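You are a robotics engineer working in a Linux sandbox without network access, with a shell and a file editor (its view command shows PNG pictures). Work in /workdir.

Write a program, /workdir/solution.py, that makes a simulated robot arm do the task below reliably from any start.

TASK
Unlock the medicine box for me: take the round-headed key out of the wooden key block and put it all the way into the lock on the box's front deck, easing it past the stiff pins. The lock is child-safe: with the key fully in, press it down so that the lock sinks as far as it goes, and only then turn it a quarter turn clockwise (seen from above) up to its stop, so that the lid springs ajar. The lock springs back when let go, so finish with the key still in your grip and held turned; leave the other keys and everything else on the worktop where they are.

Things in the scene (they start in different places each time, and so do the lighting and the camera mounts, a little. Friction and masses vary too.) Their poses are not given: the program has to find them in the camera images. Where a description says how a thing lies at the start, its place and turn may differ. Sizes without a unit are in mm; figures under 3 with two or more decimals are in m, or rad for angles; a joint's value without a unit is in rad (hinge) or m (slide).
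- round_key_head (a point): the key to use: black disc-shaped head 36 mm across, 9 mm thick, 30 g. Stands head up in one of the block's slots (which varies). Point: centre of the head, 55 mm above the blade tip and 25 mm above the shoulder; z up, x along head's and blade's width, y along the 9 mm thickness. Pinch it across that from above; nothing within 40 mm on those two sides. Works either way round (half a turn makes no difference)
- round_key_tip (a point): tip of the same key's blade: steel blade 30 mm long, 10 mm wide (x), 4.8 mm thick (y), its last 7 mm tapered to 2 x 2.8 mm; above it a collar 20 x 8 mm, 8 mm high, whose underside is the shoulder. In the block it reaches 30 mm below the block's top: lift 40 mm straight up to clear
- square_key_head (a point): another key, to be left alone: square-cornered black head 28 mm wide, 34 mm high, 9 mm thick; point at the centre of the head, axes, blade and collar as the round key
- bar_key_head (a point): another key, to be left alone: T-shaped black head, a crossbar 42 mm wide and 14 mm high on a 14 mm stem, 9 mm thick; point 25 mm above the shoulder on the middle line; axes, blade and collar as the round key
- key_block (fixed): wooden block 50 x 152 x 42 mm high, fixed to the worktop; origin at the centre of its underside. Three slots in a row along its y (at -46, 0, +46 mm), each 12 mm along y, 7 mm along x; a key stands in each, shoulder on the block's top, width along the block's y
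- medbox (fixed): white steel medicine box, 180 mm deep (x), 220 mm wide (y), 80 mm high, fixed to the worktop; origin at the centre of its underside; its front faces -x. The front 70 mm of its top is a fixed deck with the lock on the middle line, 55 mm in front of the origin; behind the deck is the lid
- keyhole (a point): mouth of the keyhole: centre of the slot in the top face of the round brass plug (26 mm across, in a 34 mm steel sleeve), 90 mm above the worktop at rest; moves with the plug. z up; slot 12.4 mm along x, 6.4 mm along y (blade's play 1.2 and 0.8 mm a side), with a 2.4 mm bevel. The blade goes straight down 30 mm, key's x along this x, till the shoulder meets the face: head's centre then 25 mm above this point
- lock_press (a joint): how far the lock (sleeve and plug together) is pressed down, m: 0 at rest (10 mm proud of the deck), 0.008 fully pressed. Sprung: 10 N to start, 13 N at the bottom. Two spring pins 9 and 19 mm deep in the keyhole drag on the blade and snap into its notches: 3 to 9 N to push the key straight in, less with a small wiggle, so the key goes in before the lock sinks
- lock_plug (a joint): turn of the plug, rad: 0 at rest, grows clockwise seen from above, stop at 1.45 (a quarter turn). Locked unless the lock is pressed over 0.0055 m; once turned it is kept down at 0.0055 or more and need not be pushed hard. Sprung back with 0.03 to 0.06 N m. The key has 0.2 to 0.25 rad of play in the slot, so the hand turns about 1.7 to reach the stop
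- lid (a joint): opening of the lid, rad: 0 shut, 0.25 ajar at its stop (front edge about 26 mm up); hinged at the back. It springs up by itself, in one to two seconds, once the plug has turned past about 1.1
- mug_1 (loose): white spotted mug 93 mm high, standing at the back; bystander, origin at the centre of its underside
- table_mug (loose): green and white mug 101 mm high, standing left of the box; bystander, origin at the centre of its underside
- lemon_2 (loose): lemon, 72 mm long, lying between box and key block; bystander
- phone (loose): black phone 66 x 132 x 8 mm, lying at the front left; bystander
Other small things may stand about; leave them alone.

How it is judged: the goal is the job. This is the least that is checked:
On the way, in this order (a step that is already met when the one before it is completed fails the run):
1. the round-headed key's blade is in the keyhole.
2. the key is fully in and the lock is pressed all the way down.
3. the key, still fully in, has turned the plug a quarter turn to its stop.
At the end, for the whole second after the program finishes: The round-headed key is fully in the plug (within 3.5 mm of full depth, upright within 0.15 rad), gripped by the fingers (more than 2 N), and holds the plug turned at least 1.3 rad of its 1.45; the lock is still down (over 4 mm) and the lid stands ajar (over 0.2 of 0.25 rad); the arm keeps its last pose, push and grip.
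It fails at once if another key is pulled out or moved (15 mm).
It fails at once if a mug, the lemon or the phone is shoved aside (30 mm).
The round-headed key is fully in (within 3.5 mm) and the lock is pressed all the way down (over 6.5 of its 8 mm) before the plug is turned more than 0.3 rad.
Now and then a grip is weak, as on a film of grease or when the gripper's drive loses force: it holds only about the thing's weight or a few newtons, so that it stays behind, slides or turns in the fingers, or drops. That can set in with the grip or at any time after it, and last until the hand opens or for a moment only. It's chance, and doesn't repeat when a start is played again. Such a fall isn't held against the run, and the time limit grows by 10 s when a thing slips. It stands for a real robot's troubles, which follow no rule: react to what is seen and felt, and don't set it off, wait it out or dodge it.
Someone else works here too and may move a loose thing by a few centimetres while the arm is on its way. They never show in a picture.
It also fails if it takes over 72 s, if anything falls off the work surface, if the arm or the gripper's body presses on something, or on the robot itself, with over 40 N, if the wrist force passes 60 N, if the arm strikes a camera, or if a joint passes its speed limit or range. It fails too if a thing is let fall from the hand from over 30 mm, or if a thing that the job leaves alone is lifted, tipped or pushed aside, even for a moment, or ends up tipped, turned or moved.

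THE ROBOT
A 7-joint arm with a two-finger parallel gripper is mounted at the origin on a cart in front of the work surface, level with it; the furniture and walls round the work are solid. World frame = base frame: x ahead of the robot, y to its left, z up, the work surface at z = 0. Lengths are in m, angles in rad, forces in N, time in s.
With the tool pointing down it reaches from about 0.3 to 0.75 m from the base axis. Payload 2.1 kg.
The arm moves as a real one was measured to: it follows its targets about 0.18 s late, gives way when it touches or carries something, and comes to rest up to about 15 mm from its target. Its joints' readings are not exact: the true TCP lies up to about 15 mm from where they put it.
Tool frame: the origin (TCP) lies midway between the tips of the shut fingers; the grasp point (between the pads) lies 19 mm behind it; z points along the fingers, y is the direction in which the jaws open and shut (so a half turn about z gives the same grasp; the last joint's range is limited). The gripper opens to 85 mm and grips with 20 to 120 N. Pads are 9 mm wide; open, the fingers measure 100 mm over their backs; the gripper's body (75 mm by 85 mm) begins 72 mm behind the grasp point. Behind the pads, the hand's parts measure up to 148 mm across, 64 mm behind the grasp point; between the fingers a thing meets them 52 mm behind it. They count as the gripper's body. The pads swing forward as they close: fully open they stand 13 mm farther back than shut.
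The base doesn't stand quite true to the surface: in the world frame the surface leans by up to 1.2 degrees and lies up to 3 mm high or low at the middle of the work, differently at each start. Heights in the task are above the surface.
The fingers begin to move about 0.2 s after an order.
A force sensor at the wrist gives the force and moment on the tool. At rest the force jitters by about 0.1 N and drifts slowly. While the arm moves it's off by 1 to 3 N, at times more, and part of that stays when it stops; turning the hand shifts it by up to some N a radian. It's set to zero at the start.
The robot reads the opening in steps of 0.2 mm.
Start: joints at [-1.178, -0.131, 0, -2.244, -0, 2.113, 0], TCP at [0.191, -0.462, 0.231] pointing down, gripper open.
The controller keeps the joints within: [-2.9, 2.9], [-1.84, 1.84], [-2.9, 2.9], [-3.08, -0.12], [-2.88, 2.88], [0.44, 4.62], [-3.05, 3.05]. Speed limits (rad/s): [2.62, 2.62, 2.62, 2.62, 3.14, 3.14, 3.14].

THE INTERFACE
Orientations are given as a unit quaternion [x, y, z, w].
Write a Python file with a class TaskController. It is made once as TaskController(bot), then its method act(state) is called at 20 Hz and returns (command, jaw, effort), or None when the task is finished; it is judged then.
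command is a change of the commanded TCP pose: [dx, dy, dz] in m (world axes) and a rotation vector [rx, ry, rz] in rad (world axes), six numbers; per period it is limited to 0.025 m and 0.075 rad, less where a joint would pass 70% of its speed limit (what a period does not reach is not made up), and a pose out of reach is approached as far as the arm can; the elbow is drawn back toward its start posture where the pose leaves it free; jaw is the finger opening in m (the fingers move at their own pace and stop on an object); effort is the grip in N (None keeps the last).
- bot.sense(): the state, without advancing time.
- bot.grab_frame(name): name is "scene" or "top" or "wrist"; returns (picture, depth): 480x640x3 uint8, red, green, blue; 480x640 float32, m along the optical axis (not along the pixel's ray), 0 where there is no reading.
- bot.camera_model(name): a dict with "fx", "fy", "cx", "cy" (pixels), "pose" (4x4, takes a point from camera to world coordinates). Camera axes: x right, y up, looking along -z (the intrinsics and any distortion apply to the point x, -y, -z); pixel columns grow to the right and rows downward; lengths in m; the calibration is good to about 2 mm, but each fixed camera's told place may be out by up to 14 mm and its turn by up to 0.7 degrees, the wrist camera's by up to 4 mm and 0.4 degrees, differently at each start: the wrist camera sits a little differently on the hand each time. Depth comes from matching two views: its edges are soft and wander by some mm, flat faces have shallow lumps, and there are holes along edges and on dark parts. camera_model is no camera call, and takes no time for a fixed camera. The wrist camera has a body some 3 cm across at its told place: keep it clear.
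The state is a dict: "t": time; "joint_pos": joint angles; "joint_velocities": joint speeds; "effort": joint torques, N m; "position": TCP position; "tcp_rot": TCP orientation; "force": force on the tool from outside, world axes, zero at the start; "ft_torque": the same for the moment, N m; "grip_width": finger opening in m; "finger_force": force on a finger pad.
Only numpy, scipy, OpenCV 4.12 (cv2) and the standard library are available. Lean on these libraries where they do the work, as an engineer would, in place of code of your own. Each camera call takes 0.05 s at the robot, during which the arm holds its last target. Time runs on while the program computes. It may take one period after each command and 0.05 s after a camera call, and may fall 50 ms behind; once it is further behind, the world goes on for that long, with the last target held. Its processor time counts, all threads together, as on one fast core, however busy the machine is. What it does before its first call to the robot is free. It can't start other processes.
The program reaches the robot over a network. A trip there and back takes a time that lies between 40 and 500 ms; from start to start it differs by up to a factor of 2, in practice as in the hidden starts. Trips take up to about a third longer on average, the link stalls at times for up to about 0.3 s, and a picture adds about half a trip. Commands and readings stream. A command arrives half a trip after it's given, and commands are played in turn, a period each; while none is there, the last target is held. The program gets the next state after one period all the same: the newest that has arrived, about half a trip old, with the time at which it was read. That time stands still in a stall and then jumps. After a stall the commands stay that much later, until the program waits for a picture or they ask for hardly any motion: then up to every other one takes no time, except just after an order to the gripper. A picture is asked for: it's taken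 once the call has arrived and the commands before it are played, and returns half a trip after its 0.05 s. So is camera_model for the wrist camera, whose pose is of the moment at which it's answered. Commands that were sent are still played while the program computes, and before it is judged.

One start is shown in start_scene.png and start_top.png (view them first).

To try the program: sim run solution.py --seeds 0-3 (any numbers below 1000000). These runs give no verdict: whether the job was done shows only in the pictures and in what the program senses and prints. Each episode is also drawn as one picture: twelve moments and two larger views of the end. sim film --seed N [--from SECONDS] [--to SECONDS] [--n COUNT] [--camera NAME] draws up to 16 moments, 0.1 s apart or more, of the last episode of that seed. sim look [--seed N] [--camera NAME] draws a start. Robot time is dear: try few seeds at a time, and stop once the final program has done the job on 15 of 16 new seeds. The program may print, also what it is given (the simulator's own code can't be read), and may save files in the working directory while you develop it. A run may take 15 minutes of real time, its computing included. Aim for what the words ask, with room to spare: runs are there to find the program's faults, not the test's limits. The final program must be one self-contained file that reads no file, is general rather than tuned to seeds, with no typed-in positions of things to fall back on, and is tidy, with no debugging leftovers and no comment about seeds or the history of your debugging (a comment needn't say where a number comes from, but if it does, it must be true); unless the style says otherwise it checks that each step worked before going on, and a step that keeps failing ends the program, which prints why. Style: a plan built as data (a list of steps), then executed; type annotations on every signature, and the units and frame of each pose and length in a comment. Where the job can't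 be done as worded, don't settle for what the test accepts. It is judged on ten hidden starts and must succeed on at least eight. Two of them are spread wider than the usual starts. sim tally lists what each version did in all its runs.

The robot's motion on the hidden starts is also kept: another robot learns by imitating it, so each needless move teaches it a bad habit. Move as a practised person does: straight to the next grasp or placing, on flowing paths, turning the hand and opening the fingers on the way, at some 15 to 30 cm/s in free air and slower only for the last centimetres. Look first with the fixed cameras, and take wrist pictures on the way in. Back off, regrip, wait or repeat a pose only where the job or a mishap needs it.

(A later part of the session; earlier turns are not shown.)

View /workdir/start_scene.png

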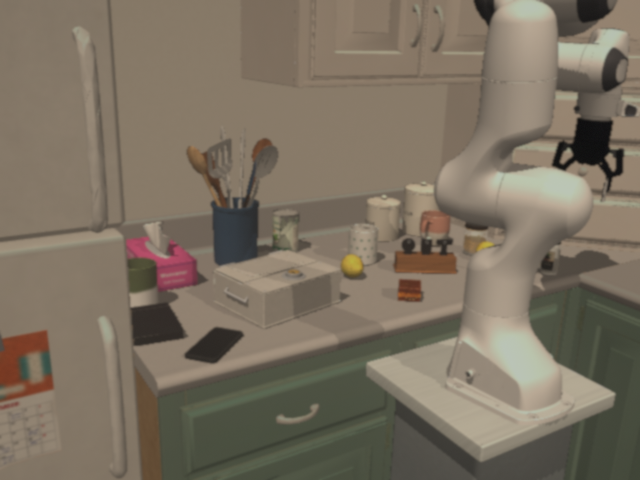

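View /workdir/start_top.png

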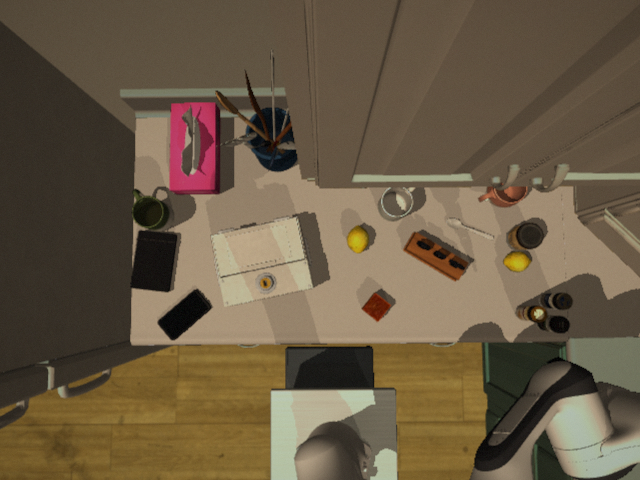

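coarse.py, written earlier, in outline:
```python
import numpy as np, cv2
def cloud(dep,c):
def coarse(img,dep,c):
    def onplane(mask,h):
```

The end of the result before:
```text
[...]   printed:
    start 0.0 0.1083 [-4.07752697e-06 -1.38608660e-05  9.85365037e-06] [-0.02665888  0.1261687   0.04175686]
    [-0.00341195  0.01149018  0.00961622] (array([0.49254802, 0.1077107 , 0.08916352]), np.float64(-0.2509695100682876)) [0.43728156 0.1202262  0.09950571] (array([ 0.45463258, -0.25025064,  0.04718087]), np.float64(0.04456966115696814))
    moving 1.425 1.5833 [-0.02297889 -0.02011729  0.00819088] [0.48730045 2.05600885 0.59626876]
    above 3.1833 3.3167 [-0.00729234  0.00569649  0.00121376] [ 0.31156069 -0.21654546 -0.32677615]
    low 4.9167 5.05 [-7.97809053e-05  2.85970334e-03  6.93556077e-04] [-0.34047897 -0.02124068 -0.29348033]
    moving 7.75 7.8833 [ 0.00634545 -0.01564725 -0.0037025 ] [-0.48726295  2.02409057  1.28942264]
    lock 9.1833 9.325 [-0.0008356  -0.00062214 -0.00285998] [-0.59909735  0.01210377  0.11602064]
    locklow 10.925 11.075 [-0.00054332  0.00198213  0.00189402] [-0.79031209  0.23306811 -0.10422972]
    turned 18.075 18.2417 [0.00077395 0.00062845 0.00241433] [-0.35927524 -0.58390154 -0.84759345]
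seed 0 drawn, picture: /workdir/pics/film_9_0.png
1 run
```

```bash
cd /workdir; cat > plot.py <<'E'
import numpy as np, cv2
def plot(t,groups,fn,W=1500,h=190):
    cols=[(0,0,220),(0,150,0),(220,0,0),(0,0,0),(200,0,200),(0,160,200)]
    out=[]
    for name,Y in groups:
        Y=np.asarray(Y,float).reshape(len(t),-1); im=np.full((h,W,3),255,'u1'); lo,hi=np.nanmin(Y),np.nanmax(Y); hi=max(hi,lo+1e-6)
        X=lambda x:(60+(x-t[0])/(t[-1]-t[0])*(W-70)); Yp=lambda y:(h-15-(y-lo)/(hi-lo)*(h-30))
        stp=10**np.floor(np.log10((hi-lo)/2)); stp*= 5 if (hi-lo)/stp>14 else 2 if (hi-lo)/stp>7 else 1
        for y in np.arange(np.ceil(lo/stp)*stp,hi,stp):
            cv2.line(im,(60,int(Yp(y))),(W,int(Yp(y))),(220,)*3); cv2.putText(im,'%.4g'%round(y,6),(2,int(Yp(y))+4),0,.4,(0,0,0))
        for x in np.arange(np.ceil(t[0]),t[-1]):
            cv2.line(im,(int(X(x)),0),(int(X(x)),h),(220,)*3); cv2.putText(im,'%d'%x,(int(X(x)),h-2),0,.4,(0,0,0))
        for k in range(Y.shape[1]): cv2.polylines(im,[np.c_[X(np.array(t)),Yp(Y[:,k])].astype('i4')],False,cols[k],1,cv2.LINE_AA)
        cv2.putText(im,name,(70,14),0,.5,(0,0,0)); out.append(im)
    cv2.imwrite(fn,np.vstack(out))
E
cat > v2.py <<'E'
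import pickle,glob,numpy as np,cv2
from plot import plot
from scipy.spatial.transform import Rotation as R
log,pics=pickle.load(open(sorted(glob.glob('data/p2_*'))[-1],'rb'))
t=[l[0]['t'] for l in log]; P=np.array([l[0]['position'] for l in log]); C=np.array([l[1] for l in log])
Rm=R.from_quat([l[0]['tcp_rot'] for l in log]); Rc=R.from_euler('z',[[l[2]] for l in log])*R.from_euler('x',np.pi)
plot(t,[('pos',P),('err mm',np.clip((P-C)*1e3,-12,12)),('rot err',np.clip((Rm*Rc.inv()).as_rotvec(),-.04,.04)),('F',[l[0]['force'] for l in log]),('M',[l[0]['ft_torque'] for l in log]),('w',[l[0]['grip_width'] for l in log]),('q',[l[0]['joint_pos'][[0,2,4,6]] for l in log])],'a.png')
ims=[p[1][0][...,::-1] for p in pics]
cv2.imwrite('b.png',np.vstack([np.hstack(ims[1:3]),np.hstack(ims[3:5]),np.hstack(ims[5:7])]))
ds=[]
for p in pics:
    d=p[1][1]; h=cv2.applyColorMap(np.clip((d-.1)/.3*255,0,255).astype('u1'),cv2.COLORMAP_JET);h[d==0]=0;ds.append(h)
cv2.imwrite('c.png',np.vstack([np.hstack(ds[2:4]),np.hstack(ds[5:7])]))
E
python3 v2.py
```

View /workdir/a.png

View /workdir/b.png

View /workdir/c.png

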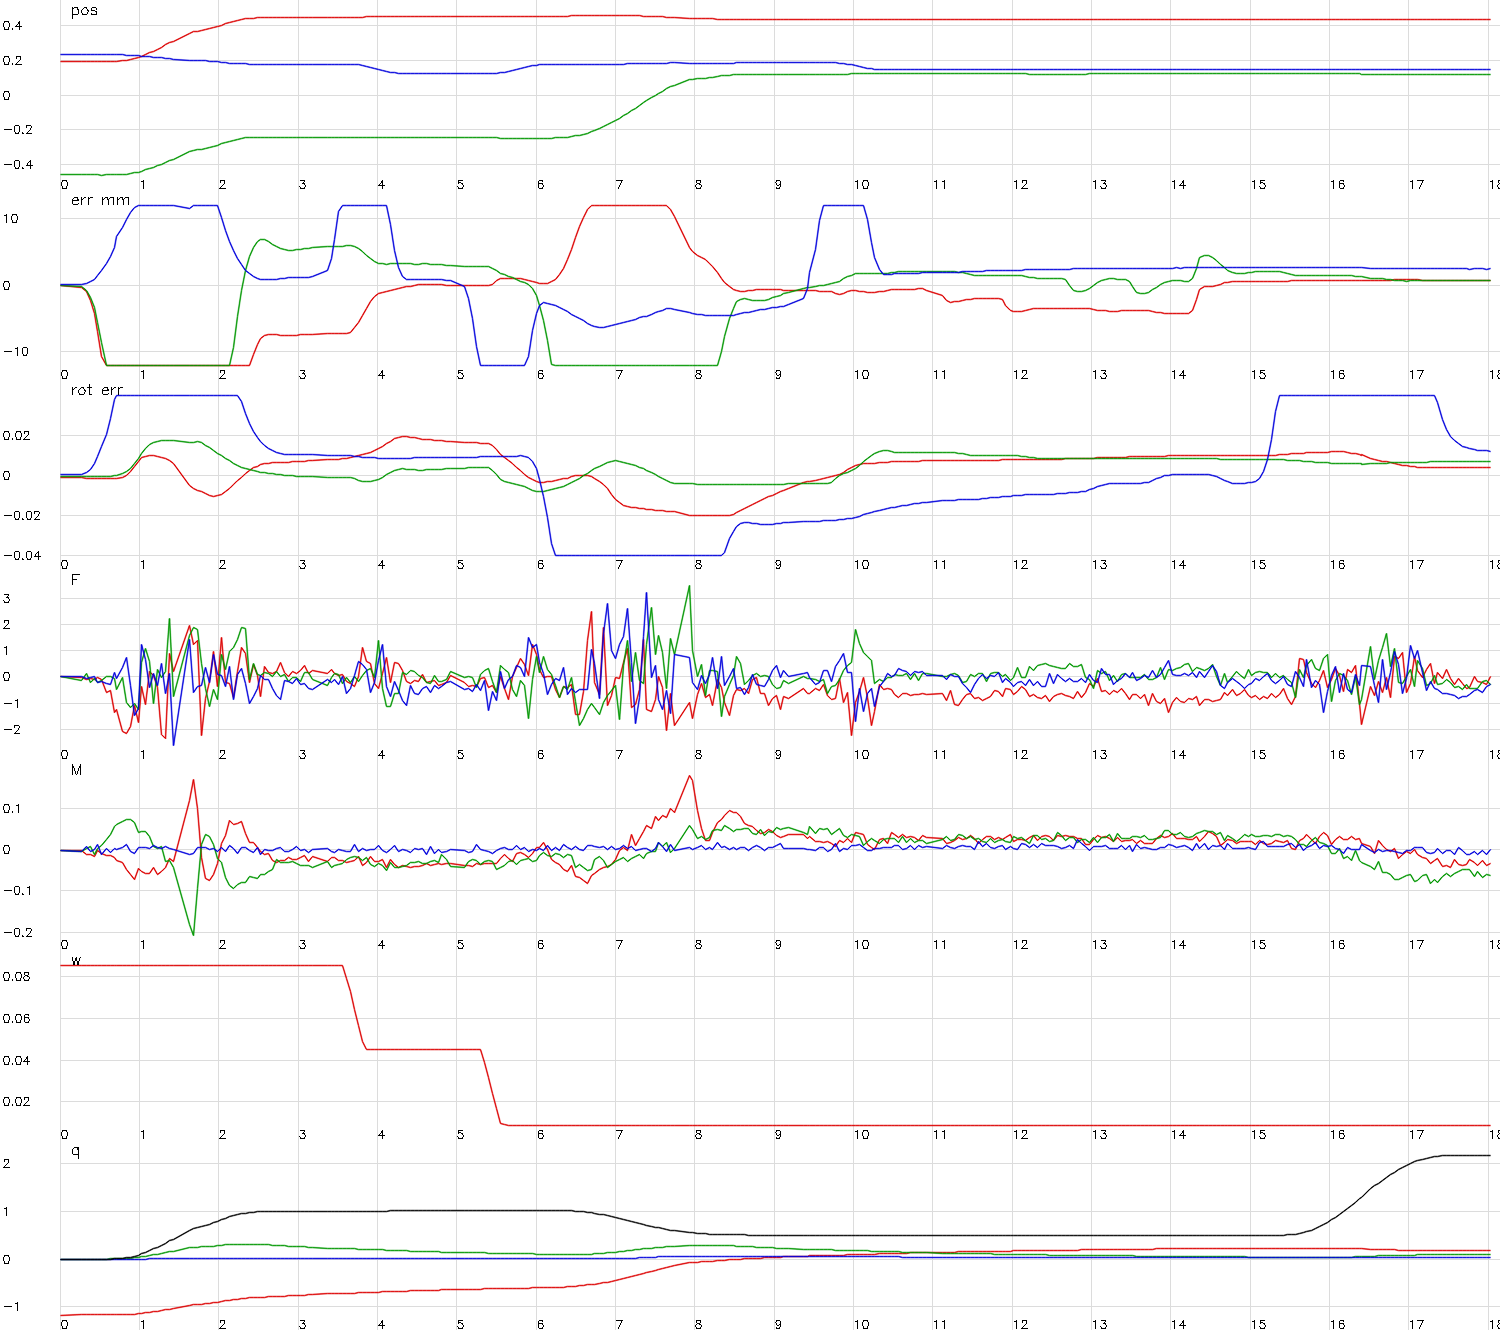

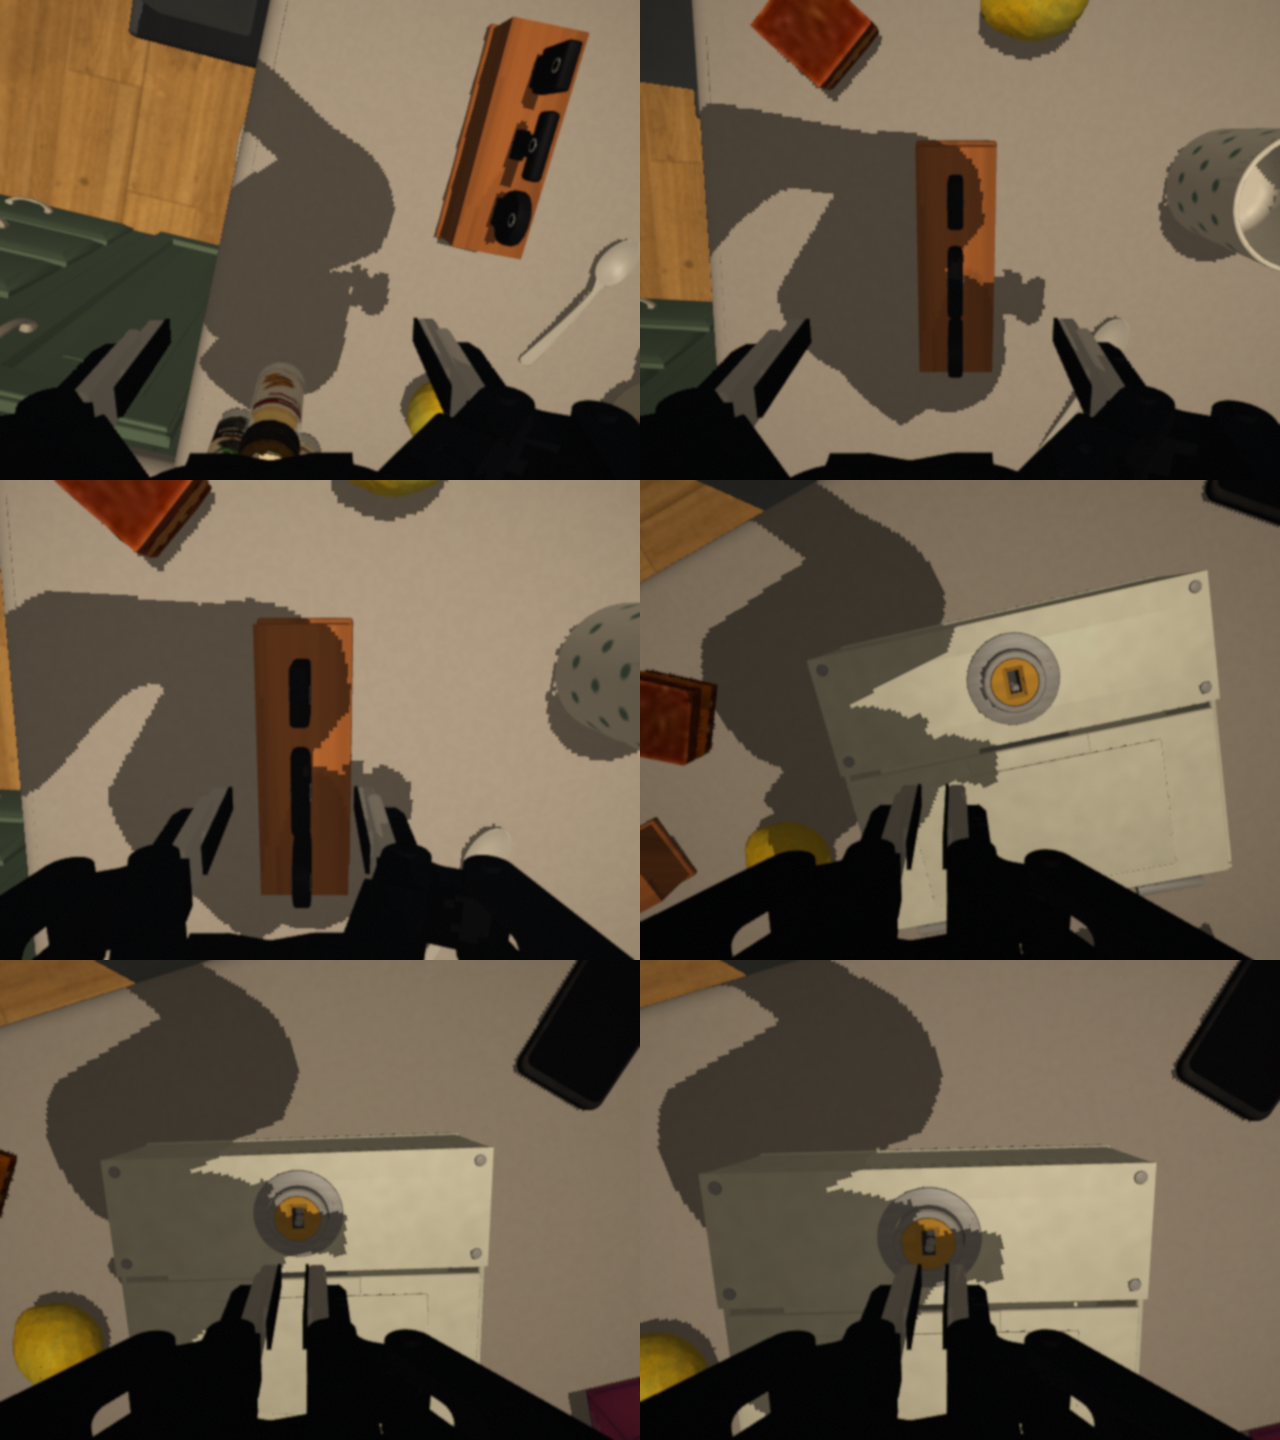

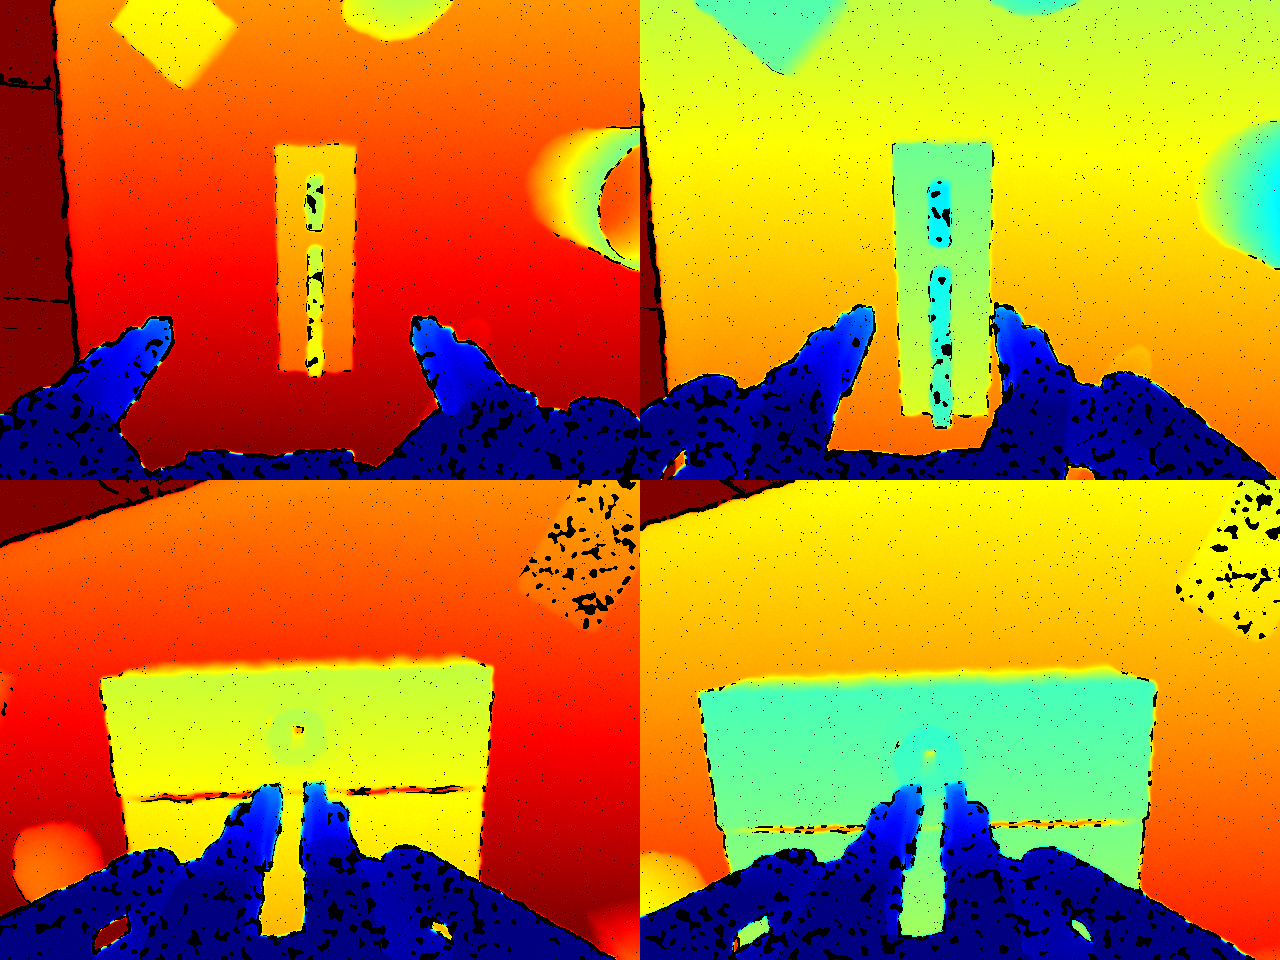

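```bash
cd /workdir; cat > v3.py <<'E'
import pickle,glob,numpy as np,cv2
log,pics=pickle.load(open(sorted(glob.glob('data/p2_*'))[-1],'rb'))
g=lambda im:(255*(im[...,::-1]/255.)**.55).astype('u1')
z=lambda im,s:cv2.resize(g(im),None,fx=s,fy=s,interpolation=cv2.INTER_CUBIC)
r1=z(pics[3][1][0][280:400,150:450],5)
r2=np.hstack([z(pics[1][1][0][30:255,470:595],4)[:900],z(pics[6][1][0][220:445,165:415],4)])
cv2.imwrite('a.png',np.vstack([r1,r2]))
rows=[]
for f in sorted(glob.glob('data/start_*')):
    d=pickle.load(open(f,'rb')); rows.append(z(d['wrist'][0][285:440,60:530],1.5))
cv2.imwrite('b.png',np.hstack([np.vstack(rows[:4]),np.vstack(rows[4:])]))
print(pics[3][1][0][325,200:240]);print(pics[3][1][0][220,280:320])
E
python3 v3.py | tr '\n' ' '
```

View /workdir/a.png

View /workdir/b.png

```text
[[89 80 69]  [89 80 68]  [89 80 69]  [89 80 69]  [89 80 69]  [90 82 70]  [88 80 68]  [88 80 69]  [88 80 68]  [86 78 67]  [85 78 67]  [86 78 67]  [86 78 67]  [87 79 67]  [89 80 68]  [89 81 68]  [89 81 68]  [87 79 67]  [78 71 61]  [59 54 47]  [34 31 27]  [15 15 13]  [ 7  8  9]  [ 6  5  7]  [ 5  5  5]  [ 4  3  5]  [ 5  5  6]  [ 6  6  6]  [ 6  7  7]  [ 4  4  5]  [ 5  6  7]  [11  9 10]  [29 26 23]  [57 50 42]  [74 66 55]  [83 74 61]  [85 76 63]  [86 76 64]  [86 75 63]  [84 75 62]] [[86 48 22]  [87 48 23]  [87 48 23]  [87 47 23]  [86 48 22]  [87 48 23]  [86 47 23]  [81 48 27]  [63 39 24]  [39 26 19]  [19 14 12]  [10  8 10]  [ 8  7  9]  [ 9  9  9]  [ 9  9 10]  [11 10 11]  [12 12 12]  [10  9 10]  [11 10 11]  [ 9  9 10]  [10  8 10]  [10  9 10]  [10 10 10]  [ 9  8  8]  [10  9  9]  [10 10 10]  [10 10 10]  [10  9  9]  [18 16 15]  [30 26 22]  [47 32 24]  [70 41 23]  [84 46 22]  [87 47 22]  [88 49 23]  [87 48 22]  [87 49 23]  [86 48 22]  [85 47 22]  [85 47 23]]
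```

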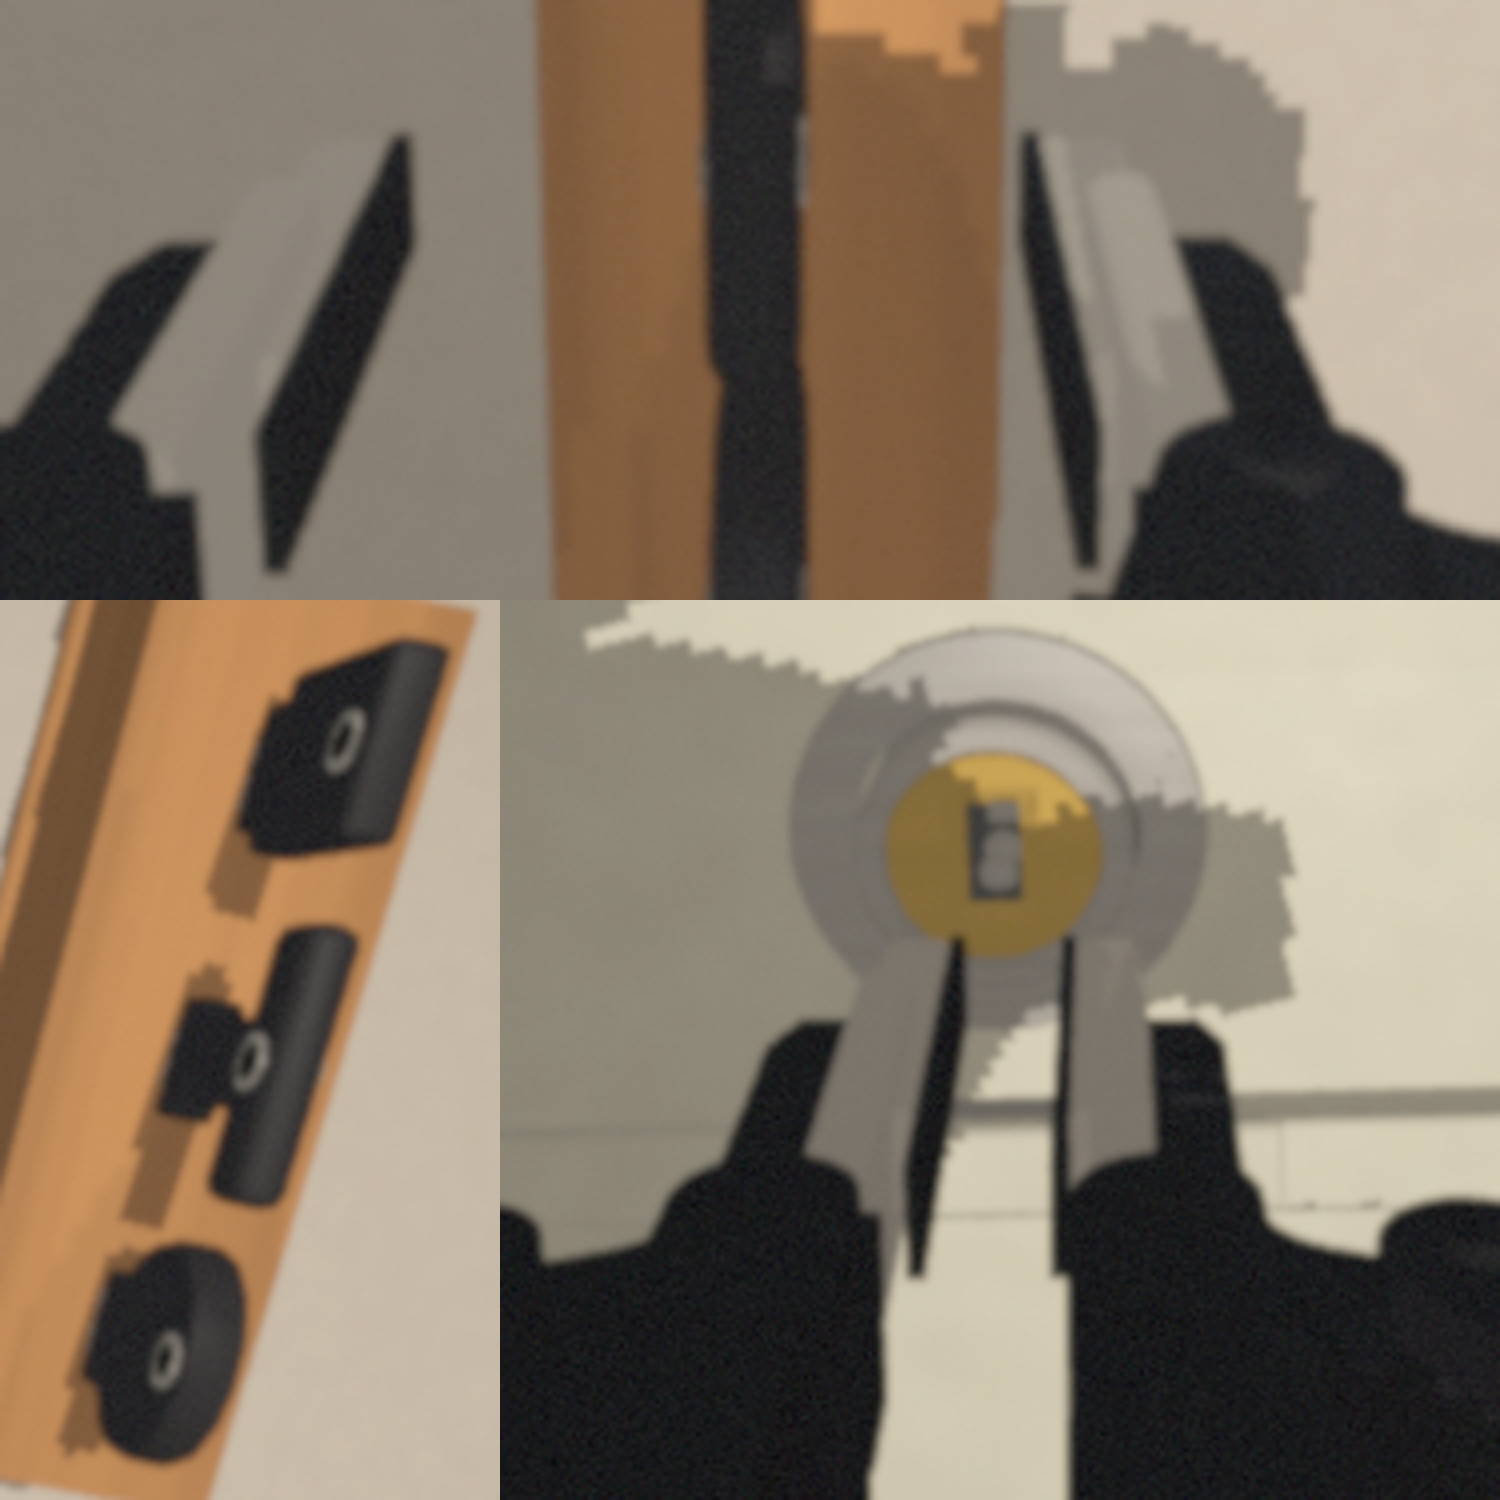

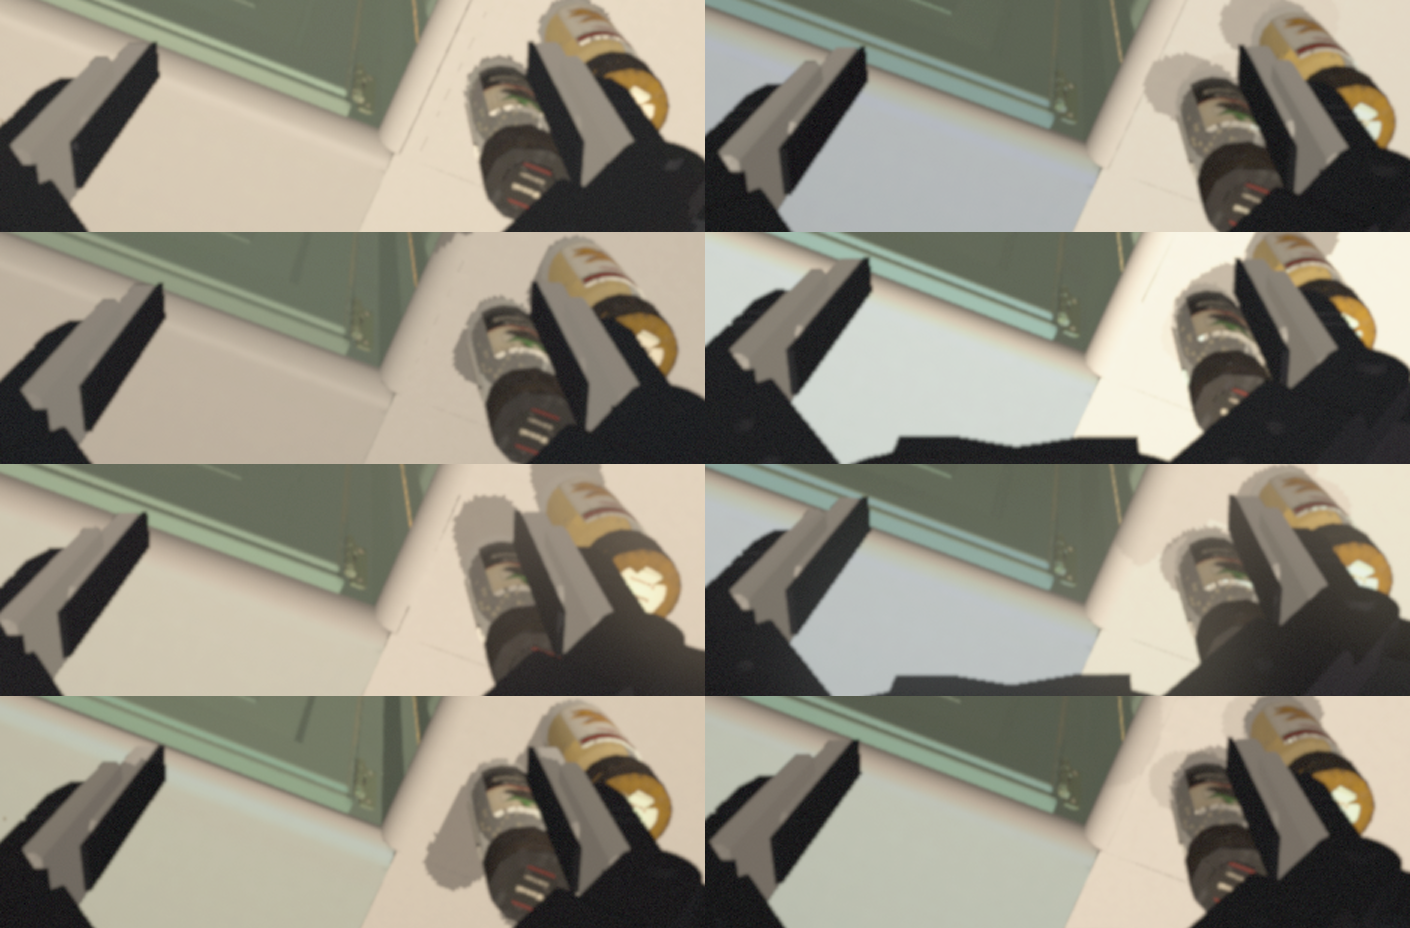

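```bash
cd /workdir; cat > v4.py <<'E'
import pickle,glob,numpy as np,cv2,time
from scipy.spatial.transform import Rotation as R
from scipy.optimize import least_squares
from coarse import cloud
np.set_printoptions(precision=4,suppress=True,linewidth=150)
log,pics=pickle.load(open(sorted(glob.glob('data/p2_*'))[-1],'rb'))
d0=pickle.load(open(sorted(glob.glob('data/start_*'))[0],'rb')); cam=d0['wrist_cam']
def TT(st):
    T=np.eye(4);T[:3,:3]=R.from_quat(st['tcp_rot']).as_matrix();T[:3,3]=st['position'];return T
M=np.linalg.inv(TT(d0['state']))@cam['pose']
def proj(P,T):
    q=(P-T[:3,3])@T[:3,:3]; return np.c_[cam['cx']+cam['fx']*q[:,0]/-q[:,2],cam['cy']-cam['fy']*q[:,1]/-q[:,2]]
def pad(s,w,zt,L=.0375,hw=.0045,th=.001): return np.array([[x,s*(w/2+y),zt-z] for x in(-hw,hw) for y in(0,th) for z in(0,L)])
# overlay + direct edge fit of pad model on three widths
from scipy.ndimage import map_coordinates
def edges(gray,poly,rng):
    out=[]
    c=poly.mean(0)
    for a,b in zip(poly,np.roll(poly,-1,0)):
        L=np.linalg.norm(b-a)
        if L<8: continue
        n=np.array([(b-a)[1],-(b-a)[0]])/L; n*=np.sign(n@(a-c))
        for u in np.linspace(.15,.85,6):
            p=a+u*(b-a); s=np.arange(-rng,rng+.01,.25); pr=map_coordinates(gray,[p[1]+s*n[1],p[0]+s*n[0]],order=3)
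            g=np.gradient(pr); out.append((p+n*s[g.argmax()],n))
    return out
sel=[2,3,5]
def polys(x,k):
    T=M.copy();T[:3,3]+=x[:3];T[:3,:3]=R.from_rotvec([0,0,x[3]]).as_matrix()@T[:3,:3]
    w=pics[sel[k]][2]['grip_width']; zt=[x[4],x[5],0][k]
    return [proj(pad(s,w+x[9],zt,x[6],x[7],x[8]),T) for s in(-1,1)]
x=np.array([0,0,0,0,-.013,-.003,.0375,.0045,.001,0])
for it,rng in enumerate((9,6,4,3,3)):
    obs=[]
    for k in range(3):
        gray=pics[sel[k]][1][0].mean(2)
        for j,p in enumerate(polys(x,k)):
            idx=cv2.convexHull(p.astype('f4'),returnPoints=False).ravel()
            e=edges(gray,p[idx],rng); m=0
            for a,b in zip(idx,np.roll(idx,-1)):
                if np.linalg.norm(p[a]-p[b])<8: continue
                for u in np.linspace(.15,.85,6): obs.append((k,j,a,b,u,*e[m])); m+=1
    def res(x):
        PP=[polys(x,k) for k in range(3)]
        return np.array([(PP[k][j][a]*(1-u)+PP[k][j][b]*u-q)@n for k,j,a,b,u,q,n in obs]+[(x[8]-.001)*1e3,(x[7]-.0045)*1e3])
    r=least_squares(res,x,loss='soft_l1',f_scale=.5,x_scale=1e-3); x=r.x; print(x*1e3,np.median(abs(r.fun)))
print([p[2]['grip_width'] for p in pics])
ims=[]
for k in range(3):
    im=cv2.resize((255*(pics[sel[k]][1][0][280:430,90:480,::-1]/255)**.55).astype('u1'),None,fx=3,fy=3,interpolation=cv2.INTER_CUBIC)
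    for p in polys(x,k): cv2.polylines(im,[cv2.convexHull((((p-[90,280]+.5)*3-.5)*16).astype('i4'))],True,(0,0,255),1,cv2.LINE_AA,4)
    ims.append(im)
# plane residuals
hs=[]
for k in (1,2,4,5):
    P=cloud(pics[k][1][1],dict(cam,pose=TT(pics[k][2])@M)); z0=.005 if k<3 else .087
    for z0 in ((.005,) if k<3 else (.005,.087)):
        Q=P[(abs(P[...,2]-z0)<.02)&(pics[k][1][1]>0)][::7];A=np.c_[Q[:,:2]-[.45,0],np.ones(len(Q))];co=np.array([0,0,np.median(Q[:,2])])
        for tol in(.01,.005,.003): m=abs(Q[:,2]-A@co)<tol;co=np.linalg.lstsq(A[m],Q[m,2],rcond=None)[0]
        print(pics[k][0],co,np.std((Q[:,2]-A@co)[m]))
    H=P[...,2]-((P[...,0]-.45)*co[0]+P[...,1]*co[1]+co[2]); hs.append(cv2.applyColorMap(np.clip(128+H/.004*128,0,255).astype('u1'),cv2.COLORMAP_JET))
cv2.imwrite('a.png',np.vstack(ims)); cv2.imwrite('b.png',np.vstack([np.hstack(hs[:2]),np.hstack(hs[2:])]))
E
python3 v4.py
```

View /workdir/a.png

View /workdir/b.png

```text
[ -2.7815   0.2662  -0.0855   6.0138 -14.5631  -4.2631  37.8075   4.53     1.0846   0.3549] 0.2744456922596301
[ -2.8818   0.3719   3.0029   5.5304 -11.4982  -3.6218  40.1162   4.4983   1.1539   0.3134] 0.28425216021847854
[ -2.9245   0.4054   2.9226   5.358  -11.4843  -3.4197  42.1007   4.4525   1.1924   0.3317] 0.27867754939634254
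[ -2.9211   0.439    1.831    5.0998 -12.9153  -3.0998  43.7488   4.4808   1.1679   0.3623] 0.24425166357982508
[ -2.9175   0.3679   0.8615   5.8421 -14.0017  -3.2471  44.8342   4.5376   1.1146   0.4239] 0.26044843198614326
[0.0855, 0.08504400000000001, 0.08504400000000001, 0.044916000000000005, 0.008892, 0.008892, 0.008892, 0.008892]
moving [-0.0014 -0.0183 -0.0055] 0.0008885578417294716
above [ 0.0042 -0.0102  0.0016] 0.0008169037777420072
moving [ 0.0177 -0.0032  0.0076] 0.000850980391574427
moving [ 0.024  -0.0046  0.0896] 0.0009423886302594389
lock [0.0196 0.0006 0.0082] 0.0008411215785746295
lock [ 0.0297 -0.002   0.0902] 0.0009157757225626502
```

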